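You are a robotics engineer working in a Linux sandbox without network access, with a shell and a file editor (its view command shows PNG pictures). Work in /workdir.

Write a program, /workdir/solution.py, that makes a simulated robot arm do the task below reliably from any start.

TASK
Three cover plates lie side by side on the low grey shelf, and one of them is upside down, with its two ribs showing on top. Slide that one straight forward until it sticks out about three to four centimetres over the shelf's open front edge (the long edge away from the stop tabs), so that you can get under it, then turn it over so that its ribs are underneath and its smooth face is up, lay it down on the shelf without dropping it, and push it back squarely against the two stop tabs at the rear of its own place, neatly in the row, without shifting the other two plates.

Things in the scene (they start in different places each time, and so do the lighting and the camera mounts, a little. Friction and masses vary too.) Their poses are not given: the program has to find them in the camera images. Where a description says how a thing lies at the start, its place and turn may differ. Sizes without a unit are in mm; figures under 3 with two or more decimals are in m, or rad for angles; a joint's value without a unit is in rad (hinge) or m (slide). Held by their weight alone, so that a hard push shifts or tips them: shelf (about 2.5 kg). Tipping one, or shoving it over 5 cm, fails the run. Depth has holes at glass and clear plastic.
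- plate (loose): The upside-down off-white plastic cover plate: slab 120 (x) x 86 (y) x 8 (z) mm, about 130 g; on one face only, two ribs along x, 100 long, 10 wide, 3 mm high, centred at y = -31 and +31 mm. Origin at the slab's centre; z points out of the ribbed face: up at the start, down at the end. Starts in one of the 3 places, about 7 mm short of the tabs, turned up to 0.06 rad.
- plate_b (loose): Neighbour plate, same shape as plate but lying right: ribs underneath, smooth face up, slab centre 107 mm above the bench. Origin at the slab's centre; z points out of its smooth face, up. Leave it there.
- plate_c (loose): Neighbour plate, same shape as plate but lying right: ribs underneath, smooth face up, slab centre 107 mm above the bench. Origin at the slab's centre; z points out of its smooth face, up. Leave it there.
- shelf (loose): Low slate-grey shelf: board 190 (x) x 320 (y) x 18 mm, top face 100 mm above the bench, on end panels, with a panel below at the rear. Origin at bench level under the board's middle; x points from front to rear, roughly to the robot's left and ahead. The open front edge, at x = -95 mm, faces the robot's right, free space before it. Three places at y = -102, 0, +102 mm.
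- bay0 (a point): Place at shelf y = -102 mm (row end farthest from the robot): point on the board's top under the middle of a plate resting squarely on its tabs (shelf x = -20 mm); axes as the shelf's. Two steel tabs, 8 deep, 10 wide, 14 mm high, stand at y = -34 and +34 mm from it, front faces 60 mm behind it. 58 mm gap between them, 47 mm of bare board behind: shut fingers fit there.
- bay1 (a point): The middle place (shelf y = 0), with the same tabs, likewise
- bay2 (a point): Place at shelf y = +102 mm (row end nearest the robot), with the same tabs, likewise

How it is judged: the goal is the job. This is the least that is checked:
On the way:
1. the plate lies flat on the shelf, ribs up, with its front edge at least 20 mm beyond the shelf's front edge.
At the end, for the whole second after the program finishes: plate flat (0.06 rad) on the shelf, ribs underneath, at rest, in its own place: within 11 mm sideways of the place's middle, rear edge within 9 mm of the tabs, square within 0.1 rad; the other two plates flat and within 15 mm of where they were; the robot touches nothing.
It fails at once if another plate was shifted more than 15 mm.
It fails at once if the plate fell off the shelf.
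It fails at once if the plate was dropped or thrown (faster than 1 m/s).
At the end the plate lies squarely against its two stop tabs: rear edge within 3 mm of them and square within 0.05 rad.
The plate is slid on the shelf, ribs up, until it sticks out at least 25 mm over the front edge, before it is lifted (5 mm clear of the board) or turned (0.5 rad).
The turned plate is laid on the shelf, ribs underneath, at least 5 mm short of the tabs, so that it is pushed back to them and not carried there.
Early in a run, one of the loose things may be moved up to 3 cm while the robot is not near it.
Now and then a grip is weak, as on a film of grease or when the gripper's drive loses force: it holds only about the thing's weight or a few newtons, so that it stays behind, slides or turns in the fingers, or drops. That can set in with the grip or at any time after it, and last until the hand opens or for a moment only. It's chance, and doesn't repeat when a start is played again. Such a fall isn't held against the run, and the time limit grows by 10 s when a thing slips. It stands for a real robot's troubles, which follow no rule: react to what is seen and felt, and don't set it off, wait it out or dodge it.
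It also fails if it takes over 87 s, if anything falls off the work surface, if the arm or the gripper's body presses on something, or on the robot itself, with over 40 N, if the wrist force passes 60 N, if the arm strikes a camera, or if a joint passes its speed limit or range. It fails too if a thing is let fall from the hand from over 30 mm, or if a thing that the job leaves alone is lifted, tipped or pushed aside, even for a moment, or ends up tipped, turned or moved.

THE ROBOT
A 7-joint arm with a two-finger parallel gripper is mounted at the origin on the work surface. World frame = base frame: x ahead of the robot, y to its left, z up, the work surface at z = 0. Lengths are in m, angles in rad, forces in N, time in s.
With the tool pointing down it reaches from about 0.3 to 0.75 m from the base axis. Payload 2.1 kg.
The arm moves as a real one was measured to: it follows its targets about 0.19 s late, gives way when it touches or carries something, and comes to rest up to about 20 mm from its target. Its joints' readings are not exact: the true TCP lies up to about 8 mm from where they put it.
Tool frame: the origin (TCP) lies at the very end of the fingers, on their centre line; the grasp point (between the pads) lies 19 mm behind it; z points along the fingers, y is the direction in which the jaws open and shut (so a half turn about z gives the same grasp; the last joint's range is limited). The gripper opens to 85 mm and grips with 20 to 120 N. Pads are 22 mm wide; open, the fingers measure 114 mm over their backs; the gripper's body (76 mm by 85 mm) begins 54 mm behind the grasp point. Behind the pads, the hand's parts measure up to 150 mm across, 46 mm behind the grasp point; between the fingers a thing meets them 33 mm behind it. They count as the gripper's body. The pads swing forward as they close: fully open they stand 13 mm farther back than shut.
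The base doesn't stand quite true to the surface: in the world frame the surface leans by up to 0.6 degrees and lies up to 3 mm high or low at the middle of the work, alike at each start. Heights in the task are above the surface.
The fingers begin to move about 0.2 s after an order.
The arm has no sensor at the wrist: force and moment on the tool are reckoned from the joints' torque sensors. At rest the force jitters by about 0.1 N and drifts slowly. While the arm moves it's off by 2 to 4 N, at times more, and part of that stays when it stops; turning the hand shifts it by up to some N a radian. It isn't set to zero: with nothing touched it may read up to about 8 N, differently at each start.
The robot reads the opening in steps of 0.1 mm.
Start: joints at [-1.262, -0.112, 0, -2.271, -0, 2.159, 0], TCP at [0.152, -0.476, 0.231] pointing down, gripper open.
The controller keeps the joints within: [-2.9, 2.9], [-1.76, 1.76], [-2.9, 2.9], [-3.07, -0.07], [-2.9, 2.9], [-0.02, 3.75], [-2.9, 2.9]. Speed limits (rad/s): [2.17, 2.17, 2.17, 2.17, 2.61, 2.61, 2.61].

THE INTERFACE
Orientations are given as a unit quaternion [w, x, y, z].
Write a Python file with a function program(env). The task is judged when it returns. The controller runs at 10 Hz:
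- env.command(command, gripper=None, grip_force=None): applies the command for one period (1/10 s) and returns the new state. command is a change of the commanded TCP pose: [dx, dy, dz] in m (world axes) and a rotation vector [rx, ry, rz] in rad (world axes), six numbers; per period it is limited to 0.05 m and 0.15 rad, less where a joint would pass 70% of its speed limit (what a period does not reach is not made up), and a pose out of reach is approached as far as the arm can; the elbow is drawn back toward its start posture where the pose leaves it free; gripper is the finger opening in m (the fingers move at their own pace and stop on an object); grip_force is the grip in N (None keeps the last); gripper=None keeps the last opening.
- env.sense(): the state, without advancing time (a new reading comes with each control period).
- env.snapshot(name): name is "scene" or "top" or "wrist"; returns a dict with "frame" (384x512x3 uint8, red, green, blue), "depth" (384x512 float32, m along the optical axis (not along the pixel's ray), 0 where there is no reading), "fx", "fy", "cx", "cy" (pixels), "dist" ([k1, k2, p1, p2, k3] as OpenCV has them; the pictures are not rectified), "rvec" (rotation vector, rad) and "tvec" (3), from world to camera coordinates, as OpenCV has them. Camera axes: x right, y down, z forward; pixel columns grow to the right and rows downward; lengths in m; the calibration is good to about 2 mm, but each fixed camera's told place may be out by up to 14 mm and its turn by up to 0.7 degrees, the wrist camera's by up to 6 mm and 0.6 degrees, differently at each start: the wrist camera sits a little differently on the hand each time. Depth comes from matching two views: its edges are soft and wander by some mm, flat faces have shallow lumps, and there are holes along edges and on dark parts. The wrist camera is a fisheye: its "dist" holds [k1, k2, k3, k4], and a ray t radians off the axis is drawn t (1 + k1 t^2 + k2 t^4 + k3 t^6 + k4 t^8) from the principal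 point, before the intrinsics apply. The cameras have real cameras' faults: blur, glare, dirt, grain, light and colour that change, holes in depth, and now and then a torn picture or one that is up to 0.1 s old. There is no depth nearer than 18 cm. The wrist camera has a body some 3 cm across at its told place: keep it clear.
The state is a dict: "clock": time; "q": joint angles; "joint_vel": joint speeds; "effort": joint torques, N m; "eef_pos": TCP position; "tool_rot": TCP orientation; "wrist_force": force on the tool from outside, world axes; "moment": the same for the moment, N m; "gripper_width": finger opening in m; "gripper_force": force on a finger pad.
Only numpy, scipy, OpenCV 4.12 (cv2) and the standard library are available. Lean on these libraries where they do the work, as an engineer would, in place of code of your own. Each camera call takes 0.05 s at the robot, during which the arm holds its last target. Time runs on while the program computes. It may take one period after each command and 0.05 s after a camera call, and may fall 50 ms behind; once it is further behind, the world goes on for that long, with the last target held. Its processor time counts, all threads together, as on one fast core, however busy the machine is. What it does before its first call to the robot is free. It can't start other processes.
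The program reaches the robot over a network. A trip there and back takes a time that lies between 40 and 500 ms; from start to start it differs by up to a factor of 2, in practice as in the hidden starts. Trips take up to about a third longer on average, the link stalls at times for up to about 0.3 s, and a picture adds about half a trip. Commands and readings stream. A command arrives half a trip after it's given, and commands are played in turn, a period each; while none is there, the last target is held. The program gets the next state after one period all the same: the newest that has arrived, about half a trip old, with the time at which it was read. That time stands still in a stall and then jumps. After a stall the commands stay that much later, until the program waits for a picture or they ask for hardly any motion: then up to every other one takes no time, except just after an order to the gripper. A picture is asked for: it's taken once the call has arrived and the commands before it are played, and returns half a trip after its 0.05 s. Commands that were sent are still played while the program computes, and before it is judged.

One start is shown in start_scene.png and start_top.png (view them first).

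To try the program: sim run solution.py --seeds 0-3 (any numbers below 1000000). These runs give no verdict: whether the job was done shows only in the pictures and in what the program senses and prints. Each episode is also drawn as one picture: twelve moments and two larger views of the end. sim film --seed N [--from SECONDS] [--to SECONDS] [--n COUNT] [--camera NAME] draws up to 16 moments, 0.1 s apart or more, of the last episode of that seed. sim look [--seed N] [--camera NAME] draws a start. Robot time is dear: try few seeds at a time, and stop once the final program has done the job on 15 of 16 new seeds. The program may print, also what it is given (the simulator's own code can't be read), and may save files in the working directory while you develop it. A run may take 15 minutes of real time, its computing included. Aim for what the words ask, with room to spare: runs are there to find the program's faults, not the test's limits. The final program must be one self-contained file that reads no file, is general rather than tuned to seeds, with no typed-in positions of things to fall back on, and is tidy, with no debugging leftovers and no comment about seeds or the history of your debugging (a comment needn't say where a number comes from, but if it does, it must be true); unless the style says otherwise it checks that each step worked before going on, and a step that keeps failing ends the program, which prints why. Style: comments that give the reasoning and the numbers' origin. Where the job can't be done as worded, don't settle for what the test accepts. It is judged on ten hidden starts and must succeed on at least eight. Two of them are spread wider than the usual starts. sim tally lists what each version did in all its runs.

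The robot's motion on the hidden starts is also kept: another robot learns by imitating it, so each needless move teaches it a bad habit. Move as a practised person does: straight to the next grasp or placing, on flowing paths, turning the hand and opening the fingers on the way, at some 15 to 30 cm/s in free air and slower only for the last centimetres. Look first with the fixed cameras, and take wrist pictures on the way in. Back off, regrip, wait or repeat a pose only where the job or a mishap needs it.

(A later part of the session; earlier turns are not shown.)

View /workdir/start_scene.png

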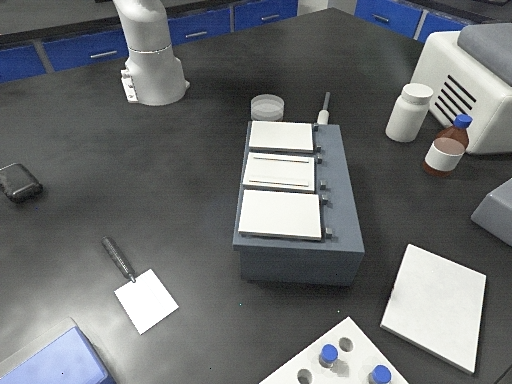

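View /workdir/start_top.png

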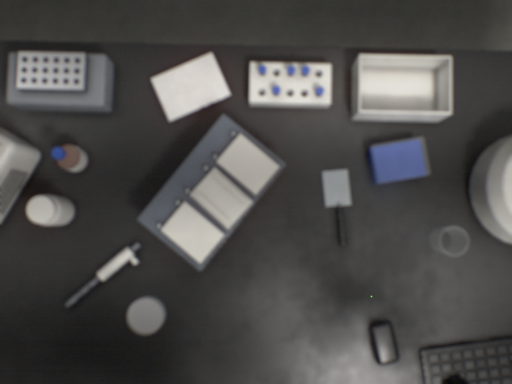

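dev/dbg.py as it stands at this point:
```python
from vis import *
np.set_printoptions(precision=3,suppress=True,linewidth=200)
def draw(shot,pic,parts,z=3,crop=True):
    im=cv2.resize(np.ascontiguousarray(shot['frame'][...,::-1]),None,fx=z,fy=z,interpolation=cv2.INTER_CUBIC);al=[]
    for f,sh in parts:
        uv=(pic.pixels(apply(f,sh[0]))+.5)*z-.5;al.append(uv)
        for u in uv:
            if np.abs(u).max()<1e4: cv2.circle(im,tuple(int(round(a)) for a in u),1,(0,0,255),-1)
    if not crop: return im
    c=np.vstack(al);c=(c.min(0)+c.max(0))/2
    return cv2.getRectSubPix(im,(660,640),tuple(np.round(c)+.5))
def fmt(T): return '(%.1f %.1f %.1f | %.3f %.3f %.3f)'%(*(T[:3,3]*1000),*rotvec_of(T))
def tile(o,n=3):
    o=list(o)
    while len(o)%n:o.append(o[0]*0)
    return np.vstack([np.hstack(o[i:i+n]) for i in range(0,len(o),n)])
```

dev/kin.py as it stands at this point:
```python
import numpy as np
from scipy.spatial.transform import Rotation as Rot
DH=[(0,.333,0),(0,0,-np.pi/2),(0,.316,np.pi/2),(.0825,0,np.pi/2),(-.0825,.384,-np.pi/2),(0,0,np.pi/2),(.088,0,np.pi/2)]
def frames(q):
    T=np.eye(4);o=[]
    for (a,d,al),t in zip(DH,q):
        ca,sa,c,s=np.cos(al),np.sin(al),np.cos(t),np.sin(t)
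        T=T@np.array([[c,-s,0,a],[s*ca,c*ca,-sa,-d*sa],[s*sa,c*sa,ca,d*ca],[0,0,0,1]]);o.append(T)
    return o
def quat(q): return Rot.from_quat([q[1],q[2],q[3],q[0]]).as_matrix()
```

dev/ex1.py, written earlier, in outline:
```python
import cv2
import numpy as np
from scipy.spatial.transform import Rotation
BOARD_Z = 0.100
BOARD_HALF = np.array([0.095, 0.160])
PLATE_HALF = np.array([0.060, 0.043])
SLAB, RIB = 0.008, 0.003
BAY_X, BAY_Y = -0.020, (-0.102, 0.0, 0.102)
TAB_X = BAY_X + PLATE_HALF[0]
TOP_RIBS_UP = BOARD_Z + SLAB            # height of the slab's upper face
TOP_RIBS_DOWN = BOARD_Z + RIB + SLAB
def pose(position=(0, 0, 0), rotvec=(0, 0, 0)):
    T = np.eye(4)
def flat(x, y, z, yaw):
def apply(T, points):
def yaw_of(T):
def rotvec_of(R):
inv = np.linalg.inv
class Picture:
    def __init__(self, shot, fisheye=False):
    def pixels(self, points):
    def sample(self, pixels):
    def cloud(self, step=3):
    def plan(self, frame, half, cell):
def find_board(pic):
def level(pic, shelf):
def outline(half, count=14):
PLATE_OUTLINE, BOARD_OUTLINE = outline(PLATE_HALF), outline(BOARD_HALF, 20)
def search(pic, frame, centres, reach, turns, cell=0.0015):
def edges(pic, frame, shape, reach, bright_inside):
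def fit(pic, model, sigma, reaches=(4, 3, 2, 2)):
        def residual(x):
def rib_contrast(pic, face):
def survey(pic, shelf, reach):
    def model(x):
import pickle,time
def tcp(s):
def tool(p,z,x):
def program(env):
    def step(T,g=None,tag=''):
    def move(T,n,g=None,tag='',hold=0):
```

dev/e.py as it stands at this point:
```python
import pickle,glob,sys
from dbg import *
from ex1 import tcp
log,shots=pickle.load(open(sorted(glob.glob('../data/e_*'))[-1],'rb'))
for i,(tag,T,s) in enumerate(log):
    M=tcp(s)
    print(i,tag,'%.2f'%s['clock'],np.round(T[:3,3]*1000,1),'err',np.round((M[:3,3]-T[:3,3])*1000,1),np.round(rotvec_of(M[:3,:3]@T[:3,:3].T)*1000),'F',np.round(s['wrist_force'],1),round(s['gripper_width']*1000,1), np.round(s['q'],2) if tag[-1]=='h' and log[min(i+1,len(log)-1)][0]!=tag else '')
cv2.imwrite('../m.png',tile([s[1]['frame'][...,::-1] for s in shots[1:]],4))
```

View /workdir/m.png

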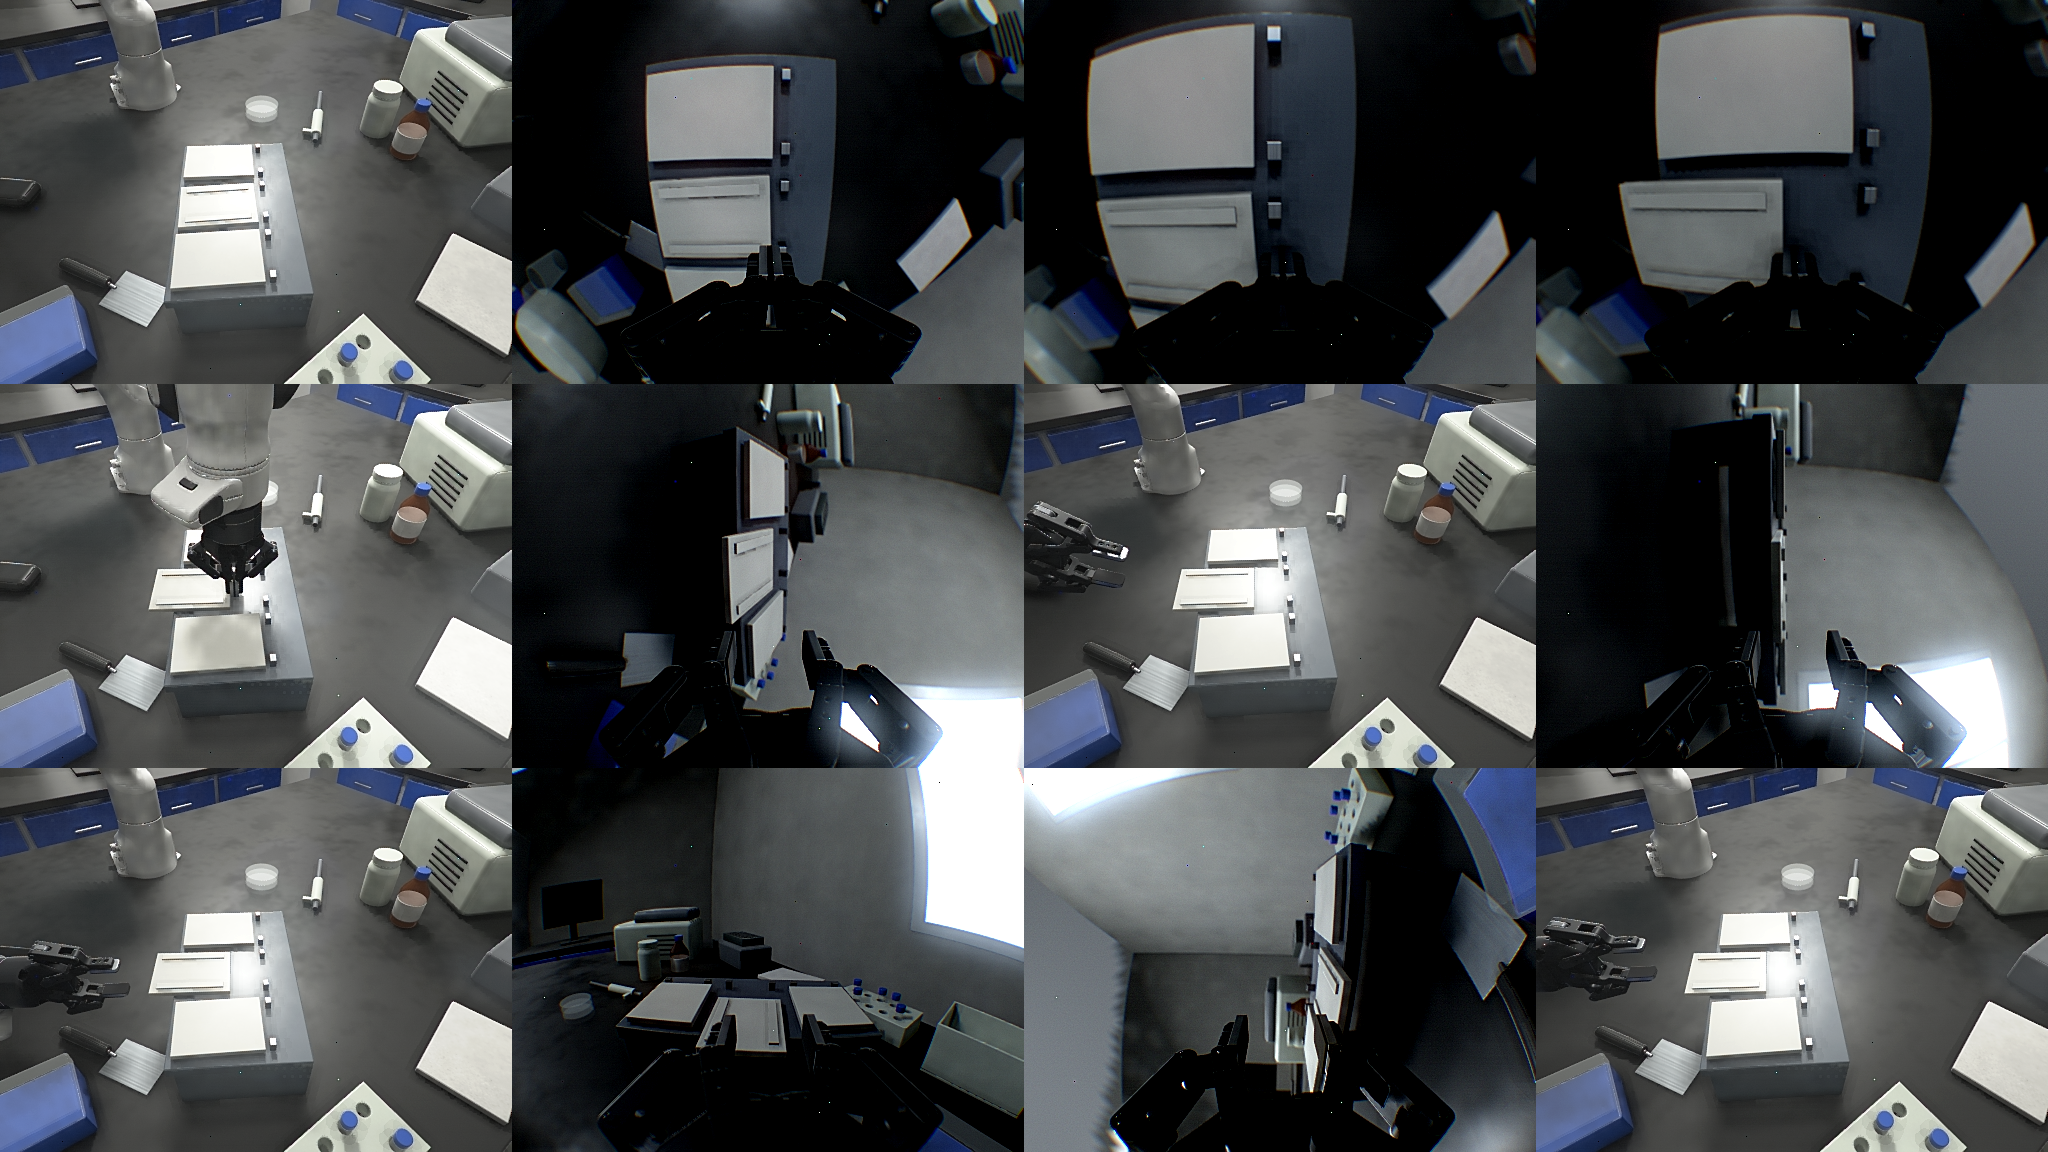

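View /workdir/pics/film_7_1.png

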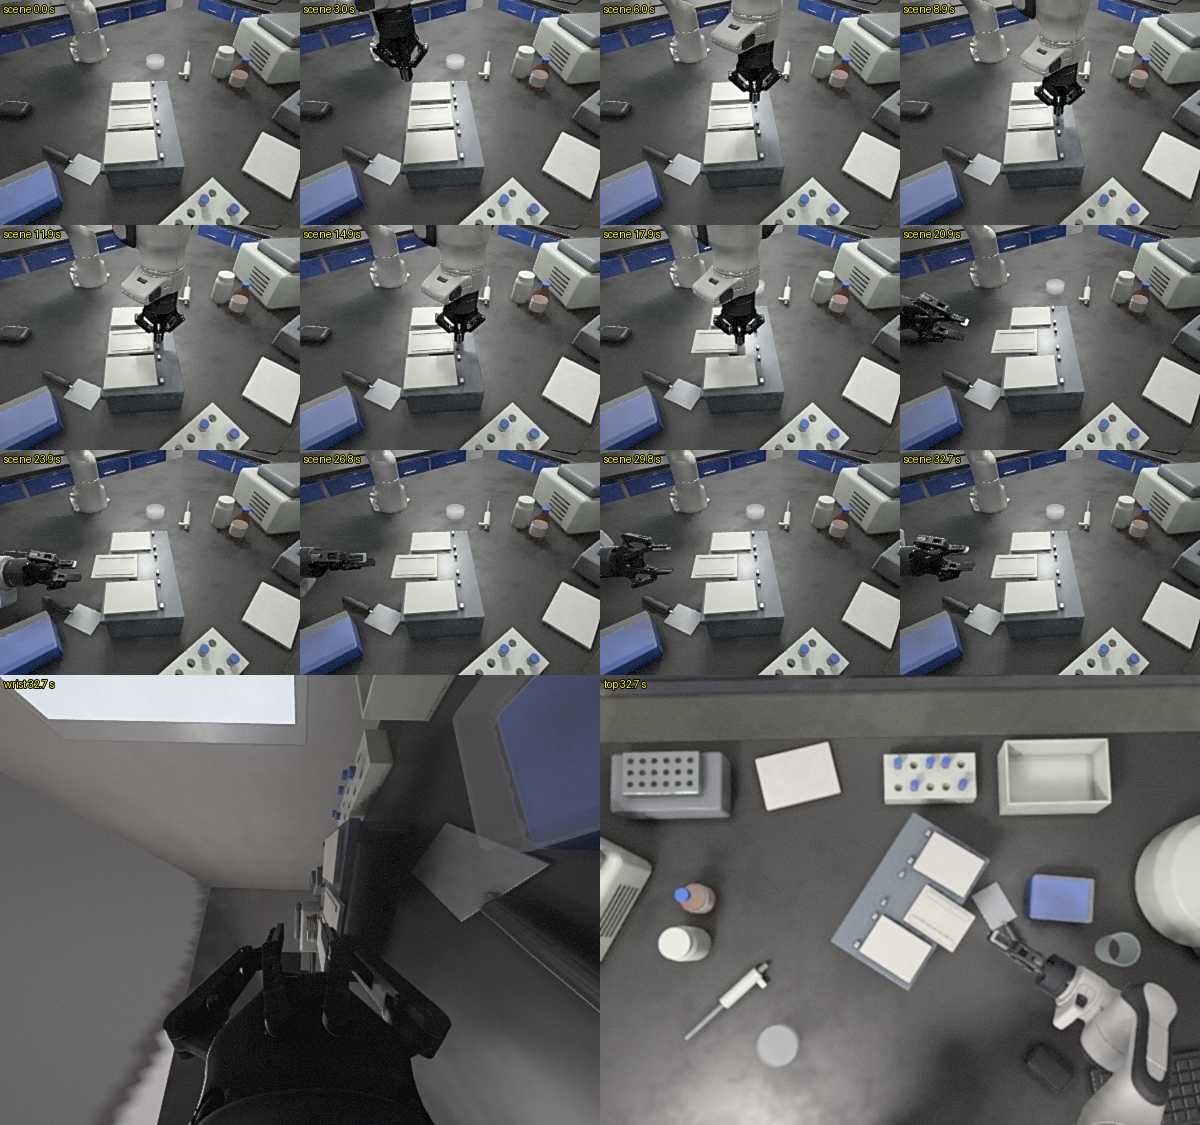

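```bash
cd /workdir/dev; cat > f.py <<'E'
import pickle,glob,sys
from dbg import *
from kin import frames
from scipy.optimize import least_squares
log,shots=pickle.load(open(sorted(glob.glob('../data/e_*'))[-1],'rb'))
Q0=np.array([-1.262,-.112,0,-2.271,0,2.159,0])
def fk(q):
    F=frames(q);T=F[-1].copy();T[:3,3]+=T[:3,2]*.2804
    J=np.array([np.r_[np.cross(f[:3,2],T[:3,3]-f[:3,3]),f[:3,2]] for f in F]).T
    return T,J
def rep(gain,clip=9):
    q=Q0.copy();o=[];d=np.linalg.inv(log[0][1])
    off=fk(Q0)[0][:3,3]-shots[0][2]['eef_pos']
    for tag,G,s in log:
        for k in range(3):
            T,J=fk(q);e=np.r_[G[:3,3]+off-T[:3,3],rotvec_of(G[:3,:3]@T[:3,:3].T)]
            Ji=np.linalg.pinv(J);q=q+Ji@e+(np.clip(gain*(np.eye(7)-Ji@J)@(Q0-q),-clip,clip) if k==0 else 0)
        o.append(q)
    return np.array(o)
qm=np.array([l[2]['q'] for l in log])
def lag(q,d,a):
    k=np.arange(len(q));y=np.array([np.interp(k-d,k,c) for c in q.T]).T
    for i in range(1,len(y)): y[i]=y[i-1]+a*(y[i]-y[i-1])
    return y
r=least_squares(lambda x:(lag(rep(x[0]),x[1],x[2])-qm).ravel(),[.04,1.6,.5],diff_step=1e-3);print(r.x,np.std(r.fun))
qc=lag(rep(r.x[0]),*r.x[1:]);e=qm-qc;v=np.gradient(qc,axis=0)*10
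im=np.full((7*200,1750,3),255,np.uint8)
for j in range(7):
    cv2.line(im,(0,j*200+100),(1750,j*200+100),(0,0,0))
    for yy in(-40,40):cv2.line(im,(0,j*200+100+yy),(1750,j*200+100+yy),(210,210,210))
    for y,c in((e[:,j]*4000,(0,0,255)),(np.tanh(v[:,j]*10)*60,(255,0,0))):
        cv2.polylines(im,[np.c_[np.arange(len(y))*6,j*200+100-np.clip(y,-99,99)].astype(np.int32)],False,c)
cv2.imwrite('../m.png',im)
E
python3 f.py
```

View /workdir/m.png

```text
[0.051 2.009 0.342] 0.15996258572192185
```

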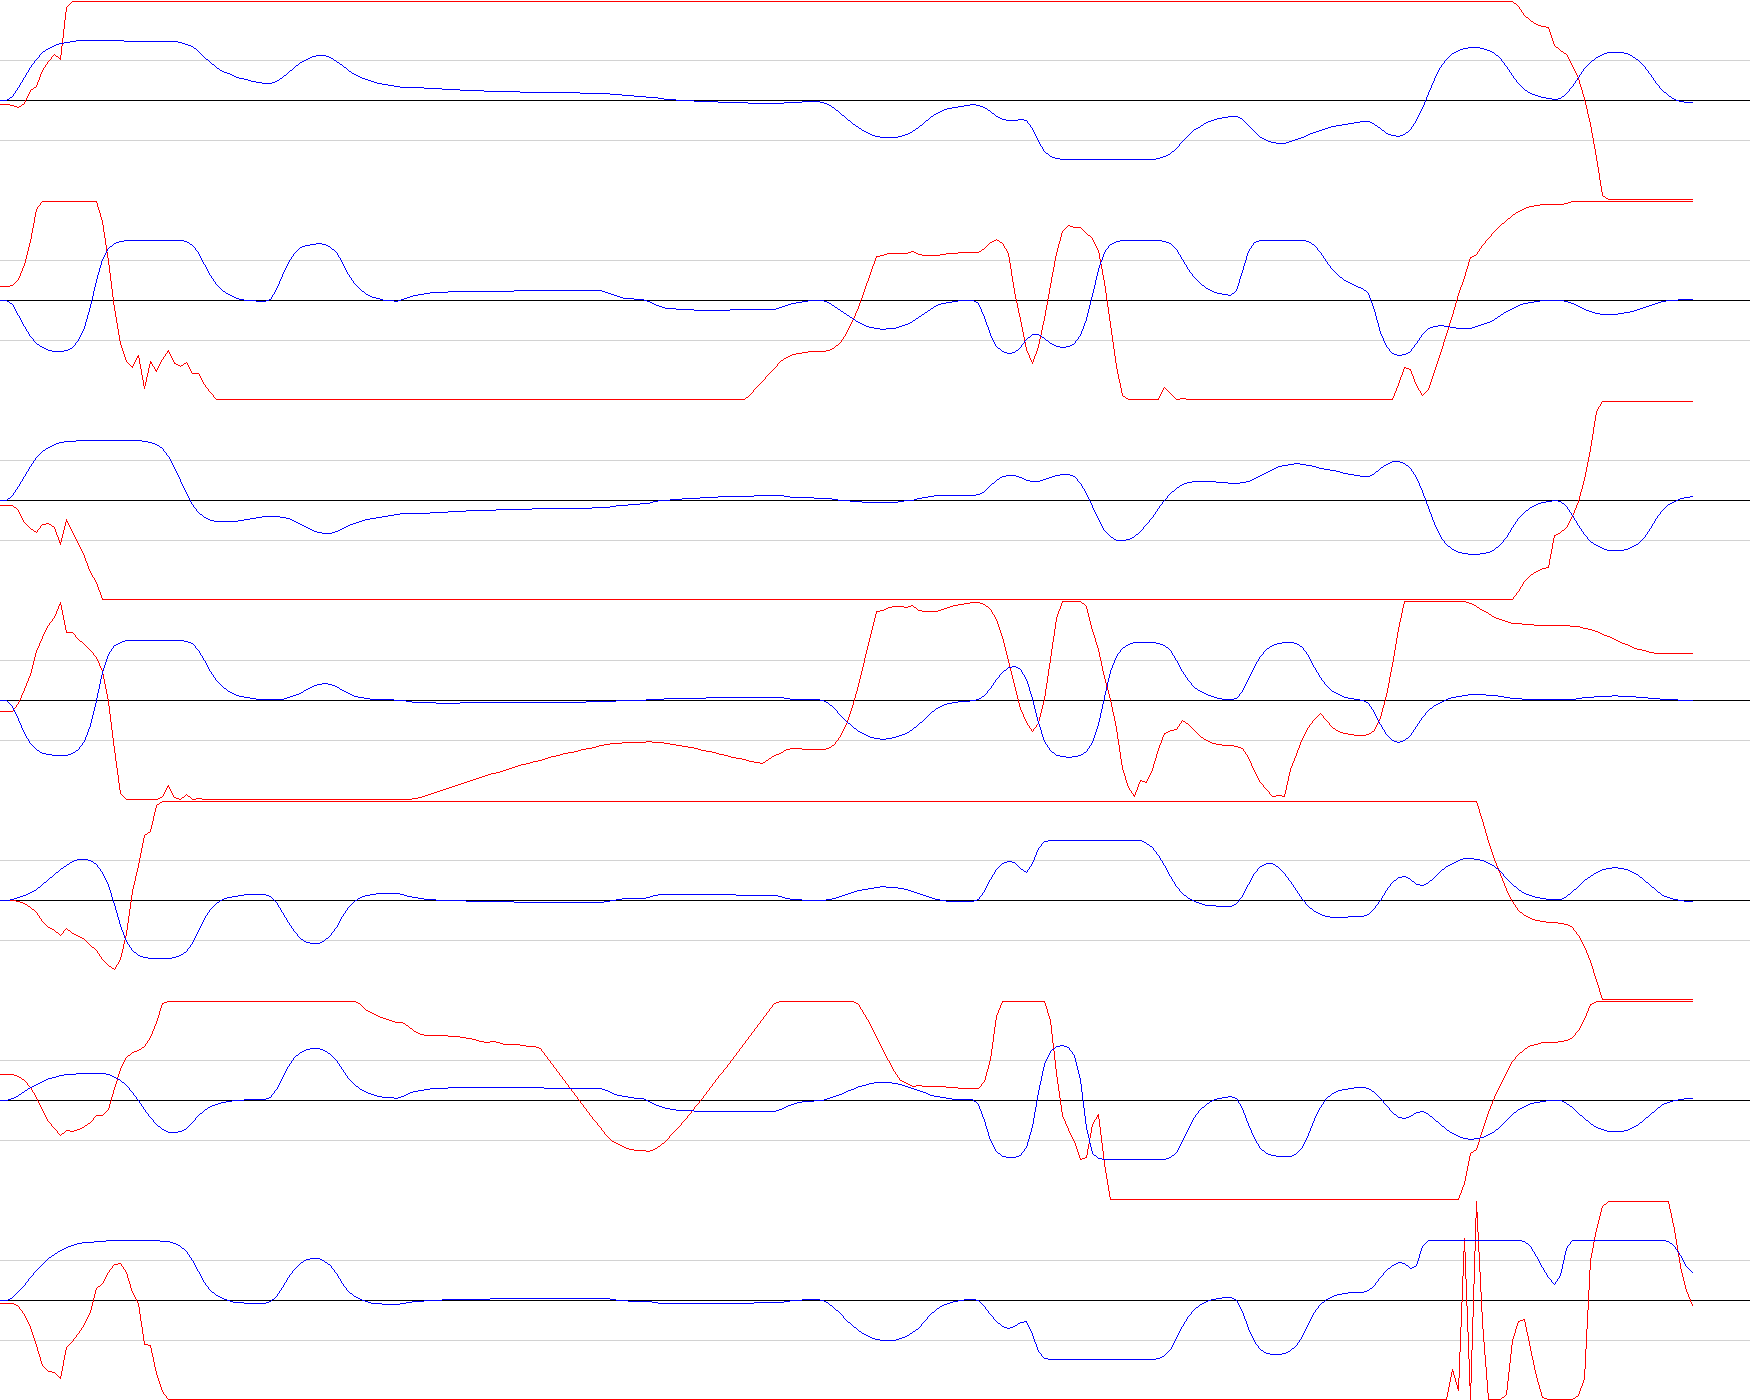

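```bash
cd /workdir/dev; cat > g.py <<'E'
exec(open('f.py').read().split("def rep")[0])
qm=np.array([l[2]['q'] for l in log]);vm=np.array([l[2]['joint_vel'] for l in log])
A=[];b=[]
for i in range(3,len(qm)-1):
    T,J=fk(qm[i]);n=np.linalg.svd(J)[2][-1];n*=np.sign(n[0])
    dq=(qm[i+1]-qm[i-1])/2
    if i%6==0: print(i,log[i][0],qm[i],'n',n,'rate %.4f'%(n@dq),'pull %.3f'%(n@(Q0-qm[i])))
    A.append(n*(Q0-qm[i]));b.append(n@dq)
x=np.linalg.lstsq(np.array(A),np.array(b),rcond=None);print(x[0],np.std(b),np.std(np.array(A)@x[0]-b))
E
python3 g.py
```

```text
6 go [-1.241 -0.107  0.01  -2.281  0.     2.159 -0.   ] n [ 0.709  0.001 -0.696 -0.    -0.089  0.     0.067] rate 0.0012 pull -0.008
12 go [-1.126 -0.171  0.108 -2.369  0.022  2.174  0.062] n [ 0.703  0.013 -0.688 -0.001 -0.142  0.002  0.11 ] rate 0.0051 pull -0.024
18 go [-0.924 -0.194  0.255 -2.41   0.056  2.208  0.201] n [ 0.698  0.035 -0.683 -0.002 -0.169  0.007  0.129] rate 0.0125 pull -0.076
24 go [-0.718 -0.068  0.364 -2.3    0.038  2.236  0.353] n [ 0.708  0.018 -0.701 -0.    -0.065  0.002  0.048] rate 0.0191 pull -0.145
30 go [-0.539  0.14   0.378 -2.089 -0.052  2.236  0.461] n [ 0.687 -0.039 -0.707 -0.001  0.135  0.005 -0.094] rate 0.0146 pull -0.169
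36 goh [-0.441  0.202  0.315 -2.015 -0.063  2.227  0.472] n [ 0.672 -0.044 -0.703 -0.002  0.187  0.008 -0.128] rate 0.0146 pull -0.245
42 goh [-0.381  0.202  0.253 -2.012 -0.063  2.226  0.472] n [ 0.673 -0.035 -0.704 -0.002  0.184  0.008 -0.125] rate 0.0128 pull -0.334
48 down [-0.327  0.205  0.199 -2.011 -0.063  2.226  0.472] n [ 0.673 -0.028 -0.704 -0.002  0.185  0.008 -0.126] rate 0.0102 pull -0.409
54 down [-0.268  0.296  0.159 -1.999 -0.063  2.284  0.48 ] n [ 0.652 -0.031 -0.685 -0.003  0.268  0.011 -0.18 ] rate 0.0087 pull -0.424
60 downh [-0.23   0.34   0.126 -1.982 -0.063  2.311  0.485] n [ 0.64  -0.028 -0.674 -0.004  0.306  0.012 -0.204] rate 0.0063 pull -0.445
66 touch [-0.205  0.34   0.101 -1.981 -0.058  2.311  0.485] n [ 0.64  -0.022 -0.675 -0.003  0.306  0.011 -0.204] rate 0.0058 pull -0.483
72 touch [-0.185  0.344  0.081 -1.981 -0.051  2.315  0.485] n [ 0.639 -0.018 -0.673 -0.003  0.309  0.01  -0.206] rate 0.0044 pull -0.511
78 touch [-0.17   0.355  0.065 -1.981 -0.045  2.327  0.485] n [ 0.636 -0.015 -0.669 -0.003  0.32   0.009 -0.213] rate 0.0033 pull -0.527
84 touch [-0.158  0.365  0.053 -1.981 -0.041  2.338  0.485] n [ 0.633 -0.012 -0.665 -0.002  0.33   0.008 -0.22 ] rate 0.0025 pull -0.538
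90 touch [-0.149  0.376  0.043 -1.981 -0.037  2.349  0.485] n [ 0.629 -0.01  -0.661 -0.002  0.341  0.008 -0.226] rate 0.0019 pull -0.545
96 touch [-0.142  0.376  0.036 -1.981 -0.034  2.349  0.485] n [ 0.629 -0.009 -0.661 -0.002  0.341  0.007 -0.226] rate 0.0015 pull -0.556
102 th [-0.136  0.376  0.03  -1.981 -0.031  2.349  0.485] n [ 0.629 -0.007 -0.661 -0.002  0.341  0.007 -0.227] rate 0.0012 pull -0.565
108 up [-0.131  0.376  0.025 -1.981 -0.029  2.349  0.485] n [ 0.629 -0.006 -0.661 -0.002  0.341  0.006 -0.227] rate 0.0002 pull -0.573
114 up [-0.129  0.376  0.022 -1.981 -0.028  2.349  0.485] n [ 0.629 -0.005 -0.661 -0.002  0.341  0.006 -0.227] rate 0.0007 pull -0.577
120 up [-0.126  0.376  0.02  -1.981 -0.027  2.349  0.485] n [ 0.629 -0.005 -0.661 -0.002  0.341  0.006 -0.226] rate 0.0006 pull -0.581
126 up [-0.124  0.376  0.018 -1.981 -0.026  2.349  0.485] n [ 0.629 -0.004 -0.661 -0.002  0.341  0.005 -0.226] rate 0.0004 pull -0.584
132 uh [-0.122  0.376  0.016 -1.975 -0.025  2.349  0.485] n [ 0.629 -0.004 -0.661 -0.002  0.341  0.005 -0.226] rate 0.0003 pull -0.586
138 slide [-0.121  0.376  0.015 -1.975 -0.024  2.349  0.485] n [ 0.629 -0.004 -0.661 -0.002  0.341  0.005 -0.226] rate 0.0003 pull -0.588
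144 slide [-0.121  0.376 -0.001 -1.975 -0.023  2.349  0.48 ] n [ 0.629 -0.    -0.661 -0.001  0.341  0.005 -0.226] rate 0.0051 pull -0.602
150 slide [-0.144  0.355 -0.02  -2.006 -0.017  2.35   0.435] n [ 0.637  0.004 -0.665 -0.001  0.325  0.003 -0.217] rate -0.0006 pull -0.628
156 slideh [-0.165  0.337 -0.024 -2.033 -0.015  2.358  0.41 ] n [ 0.643  0.005 -0.667 -0.001  0.312  0.003 -0.211] rate -0.0003 pull -0.633
162 lift [-0.165  0.336 -0.024 -2.034 -0.015  2.358  0.41 ] n [ 0.643  0.005 -0.667 -0.001  0.312  0.003 -0.21 ] rate -0.0000 pull -0.633
168 lift [-0.166  0.295 -0.024 -2.034 -0.015  2.341  0.41 ] n [ 0.654  0.004 -0.68  -0.001  0.275  0.003 -0.186] rate -0.0001 pull -0.655
174 pitch [-0.173  0.223 -0.024 -2.032  0.004  2.276  0.389] n [ 0.672  0.004 -0.699  0.     0.203 -0.001 -0.138] rate 0.0015 pull -0.696
180 pitch [-0.318  0.188 -0.024 -2.104  0.341  2.304  0.02 ] n [ 0.681  0.005 -0.702  0.01   0.169 -0.039 -0.114] rate 0.0001 pull -0.713
186 pitch [-0.567  0.19  -0.048 -2.162  0.813  2.151 -0.551] n [ 0.683  0.009 -0.71   0.015  0.127 -0.084 -0.076] rate -0.0090 pull -0.659
192 pitch [-0.816  0.354 -0.056 -2.069  1.002  1.811 -0.851] n [ 0.656  0.017 -0.708  0.021  0.178 -0.169 -0.091] rate -0.0134 pull -0.659
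198 pitchh [-0.961  0.459  0.022 -1.989  1.02   1.7   -0.904] n [ 0.636 -0.001 -0.701  0.025  0.218 -0.21  -0.107] rate -0.0170 pull -0.598
204 pitchh [-1.024  0.462  0.089 -1.988  1.02   1.7   -0.904] n [ 0.635 -0.02  -0.701  0.025  0.219 -0.212 -0.107] rate -0.0284 pull -0.502
210 pre [-1.09   0.501  0.157 -1.982  1.012  1.699 -0.912] n [ 0.628 -0.042 -0.694  0.027  0.237 -0.226 -0.116] rate -0.0185 pull -0.431
216 pre [-1.2    0.76   0.249 -1.877  1.043  1.591 -1.008] n [ 0.583 -0.095 -0.652  0.036  0.327 -0.311 -0.148] rate -0.0166 pull -0.472
222 preh [-1.262  0.851  0.316 -1.826  1.043  1.571 -1.02 ] n [ 0.561 -0.13  -0.633  0.039  0.361 -0.332 -0.158] rate -0.0085 pull -0.425
228 l [-1.308  0.865  0.363 -1.826  1.02   1.571 -1.02 ] n [ 0.556 -0.152 -0.627  0.041  0.367 -0.333 -0.167] rate -0.0010 pull -0.358
234 l [-1.35   0.845  0.415 -1.826  1.018  1.572 -1.001] n [ 0.55  -0.172 -0.629  0.041  0.365 -0.331 -0.166] rate -0.0105 pull -0.275
240 r1 [-1.367  0.8    0.436 -1.847  1.018  1.572 -0.862] n [ 0.555 -0.177 -0.637  0.039  0.351 -0.323 -0.162] rate -0.0118 pull -0.205
246 r1 [-1.355  0.795  0.417 -1.847  1.018  1.564 -0.097] n [ 0.558 -0.168 -0.64   0.039  0.347 -0.321 -0.161] rate -0.0165 pull -0.105
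252 r1h [-1.33   0.785  0.391 -1.847  1.025  1.553  0.491] n [ 0.563 -0.156 -0.644  0.038  0.341 -0.318 -0.157] rate -0.0086 pull -0.052
258 r1h [-1.33   0.785  0.391 -1.847  1.025  1.553  0.577] n [ 0.563 -0.156 -0.644  0.038  0.341 -0.318 -0.157] rate -0.0042 pull -0.038
264 r2 [-1.338  0.785  0.401 -1.847  1.025  1.553  0.71 ] n [ 0.561 -0.16  -0.644  0.038  0.341 -0.319 -0.158] rate -0.0132 pull -0.003
270 r2 [-1.333  0.785  0.393 -1.847  1.025  1.55   1.486] n [ 0.563 -0.156 -0.644  0.038  0.341 -0.318 -0.157] rate -0.0152 pull 0.108
276 r2h [-1.316  0.783  0.374 -1.847  1.032  1.54   2.099] n [ 0.565 -0.148 -0.646  0.038  0.338 -0.318 -0.155] rate -0.0054 pull 0.169
[-0.001 -0.082  0.07  -3.406  0.111  0.168  0.009] 0.00956235692393399 0.003500679018776042
```

```bash
cd /workdir/dev; sed -i 's/np.clip(gain\*(np.eye(7)-Ji@J)@(Q0-q),-clip,clip)/(np.eye(7)-Ji@J)@(gain*(Q0-q))/; s/^r=least_squares.*/r=least_squares(lambda x:(lag(rep(x[2:]),x[0],x[1])-qm).ravel(),[1.6,.5,0.001,.05,.05,.05,.05,.05,0.001],x_scale=[1,1]+[.05]*7);print(r.x,np.std(r.fun))/; s/^qc=lag(rep(r.x\[0\]),\*r.x\[1:\])/qc=lag(rep(r.x[2:]),*r.x[:2])/' f.py; time python3 f.py
```

View /workdir/m.png

```text
[ 2.173  0.375  0.001 -0.019  0.078 -2.102  0.079  0.169  0.008] 0.01709700288172299

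real	0m24.266s
user	0m25.679s
sys	0m0.072s
```

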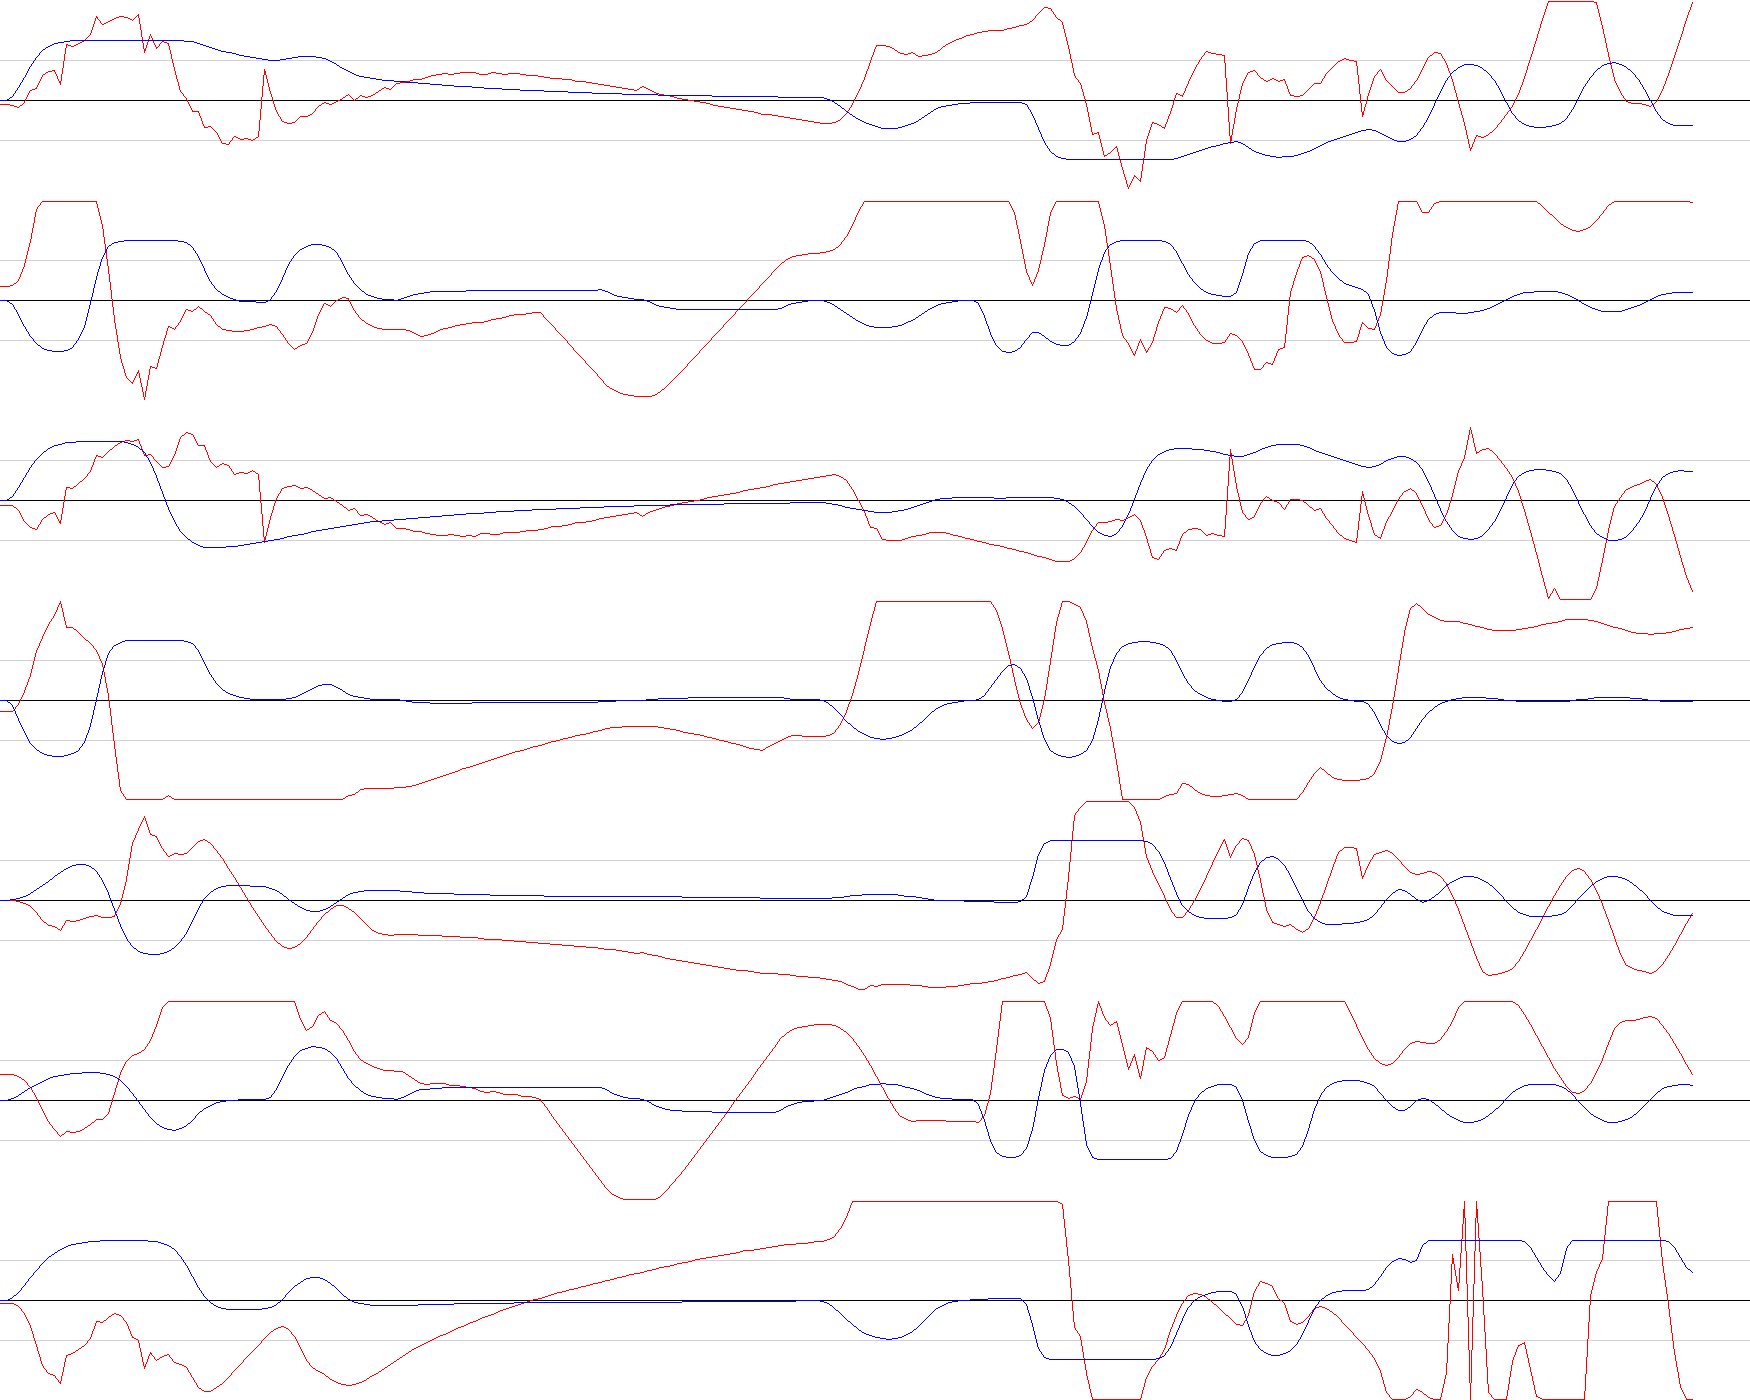

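```bash
cd /workdir/dev; cat > h.py <<'E'
exec(open('f.py').read().split("def rep")[0])
qm=np.array([l[2]['q'] for l in log]);vm=np.array([l[2]['joint_vel'] for l in log])
off=fk(Q0)[0][:3,3]-shots[0][2]['eef_pos']
C=[l[1] for l in log];y=C[0].copy();E=[]
for i in range(len(log)):
    G=C[max(i-2,0)];y=y.copy();y[:3,3]+=.55*(G[:3,3]-y[:3,3]);y[:3,:3]=pose((0,0,0),.55*rotvec_of(G[:3,:3]@y[:3,:3].T))[:3,:3]@y[:3,:3]
    T,J=fk(qm[i]);e=np.r_[T[:3,3]-y[:3,3]-off,rotvec_of(T[:3,:3]@y[:3,:3].T)];E.append(np.linalg.pinv(J)@e)
e=np.array(E);v=vm
im=np.full((7*200,1750,3),255,np.uint8)
for j in range(7):
    cv2.line(im,(0,j*200+100),(1750,j*200+100),(0,0,0))
    for yy in(-80,-40,40,80):cv2.line(im,(0,j*200+100+yy),(1750,j*200+100+yy),(210,210,210))
    for y,c in((e[:,j]*4000,(0,0,255)),(np.tanh(v[:,j]*20)*60,(255,0,0))):
        cv2.polylines(im,[np.c_[np.arange(len(y))*6,j*200+100-np.clip(y,-99,99)].astype(np.int32)],False,c)
    m=(abs(v[:,j])>.01)&(abs(v[:,j])<.4)
    print(j,np.median(e[m&(v[:,j]>0),j]),np.median(e[m&(v[:,j]<0),j]))
cv2.imwrite('../m.png',im)
E
python3 h.py
```

View /workdir/m.png

```text
0 -0.003095011662233048 0.013951346903826945
1 -0.015363686453996387 0.039029355915105576
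2 -0.00824619767341116 -0.001373391708642152
3 -0.03877363464757669 0.031890852666582065
4 -0.014445452703865689 0.025721072975557042
5 -0.0006629101371838364 0.04647539285214132
6 -0.03243031423162236 0.030784333947163817
```

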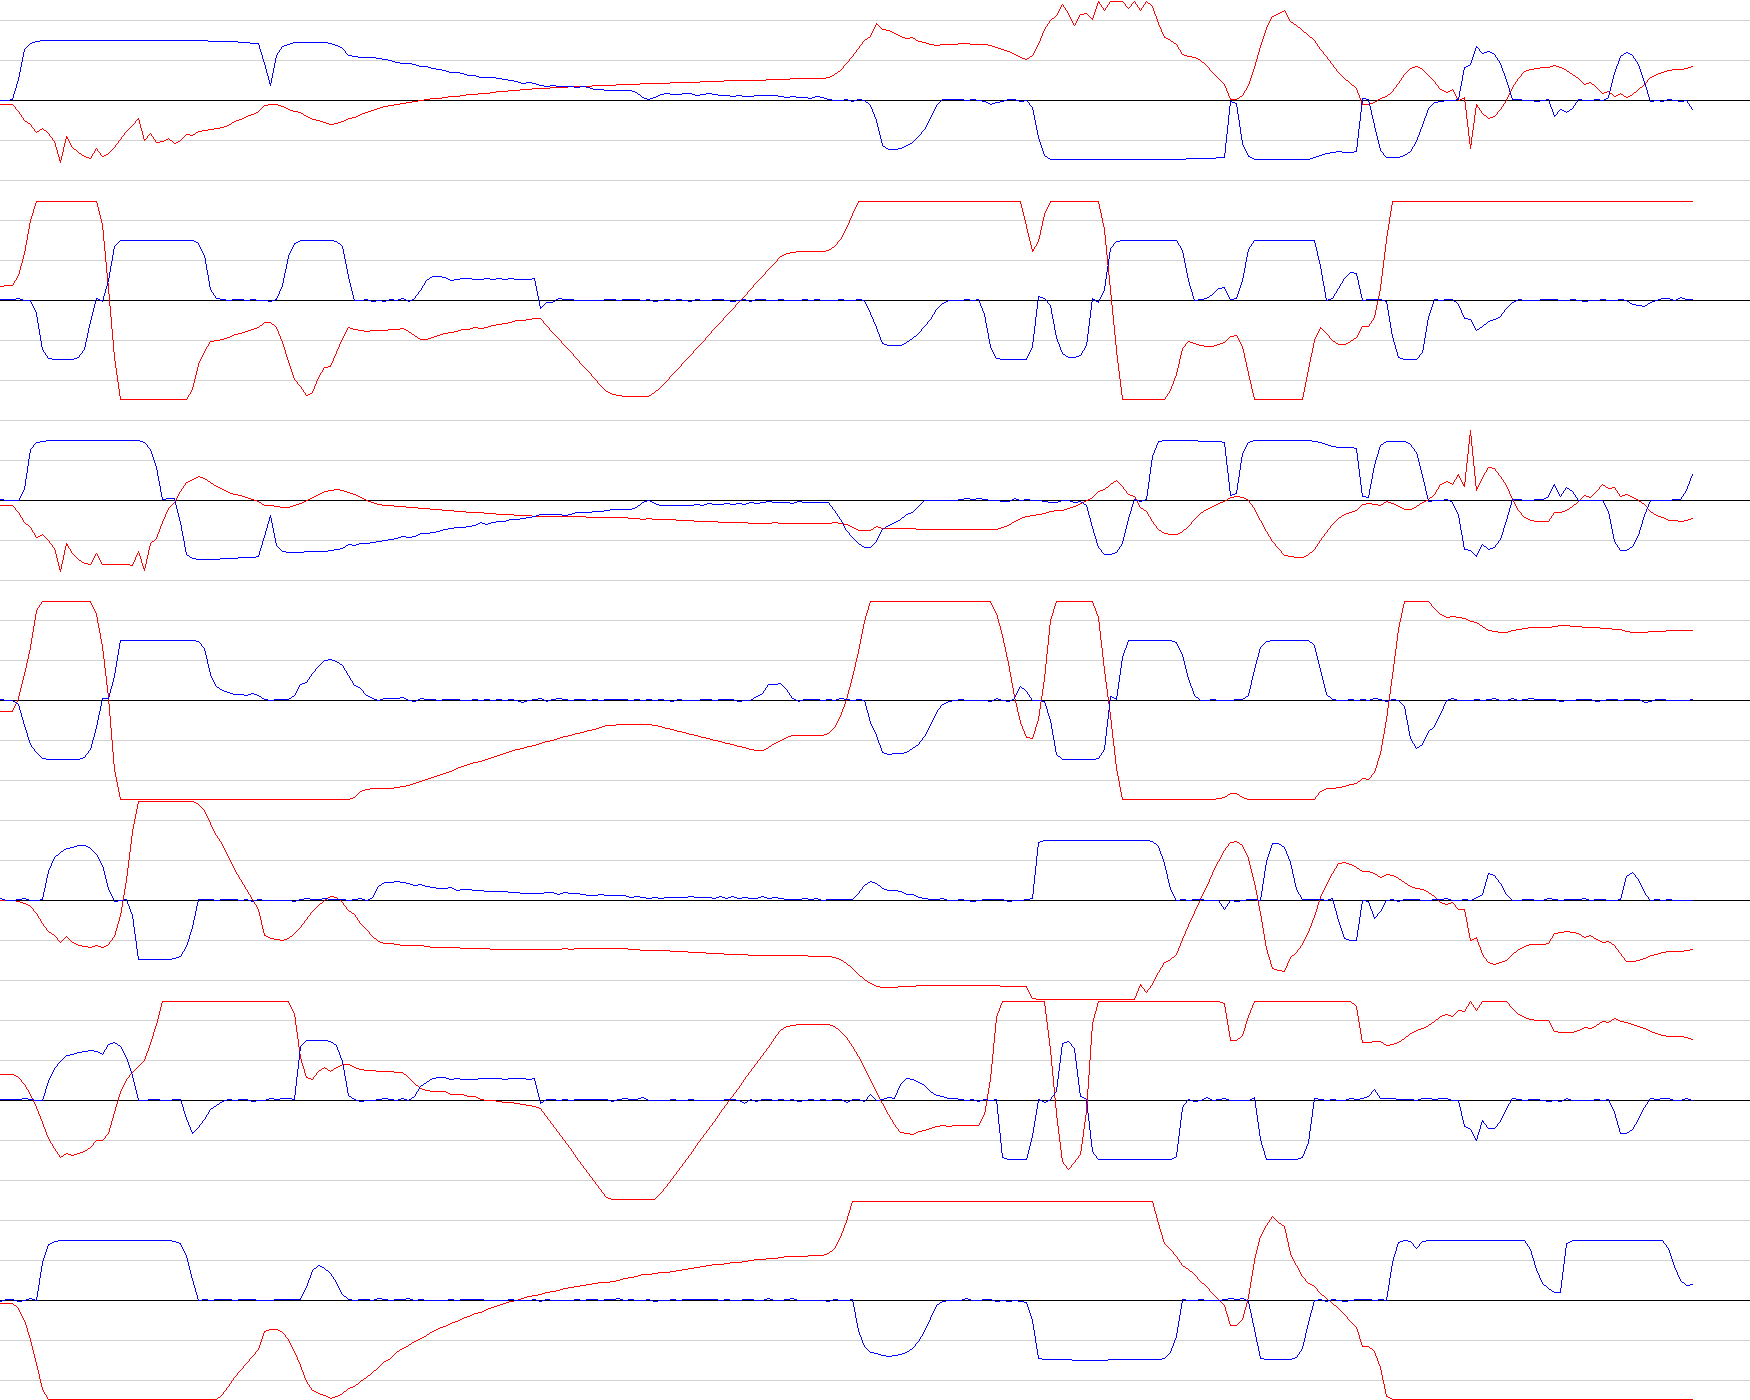

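```bash
cd /workdir/dev; cat > i.py <<'E'
import pickle,glob,sys
from dbg import *
from ex1 import tcp
log,shots=pickle.load(open(sorted(glob.glob('../data/e_*'))[-1],'rb'))
o=[]
for k in(2,4,5):
    n,sh,s,_=shots[k] if k!=5 else shots[6]
    pic=Picture(sh,True);z=8 if k<5 else 2.4
    im=cv2.resize((255*(sh['frame'][...,::-1]/255.)**.5).astype(np.uint8),None,fx=z,fy=z,interpolation=cv2.INTER_CUBIC)
    T=tcp(s);print(fmt(inv(T)@inv(pic.view)))
    if k<5:
      for p in [(-.011,y,zz) for y in(-.0075,0,.0075) for zz in(0,-.01,-.02,-.03)]:
        u=(pic.pixels(apply(T,np.array([p])))[0]+.5)*z-.5;cv2.circle(im,tuple(int(a) for a in u),3,(0,0,255),-1)
    o.append(cv2.getRectSubPix(im,(660,800),(256*z,(255 if k<5 else 190)*z)))
cv2.imwrite('../m.png',tile(o))
E
python3 i.py
```

View /workdir/m.png

```text
(-81.4 6.2 -141.4 | -0.254 0.256 -1.555)
(-81.3 6.2 -141.3 | -0.256 0.255 -1.555)
(-81.1 6.2 -141.2 | -0.260 0.254 -1.554)
```

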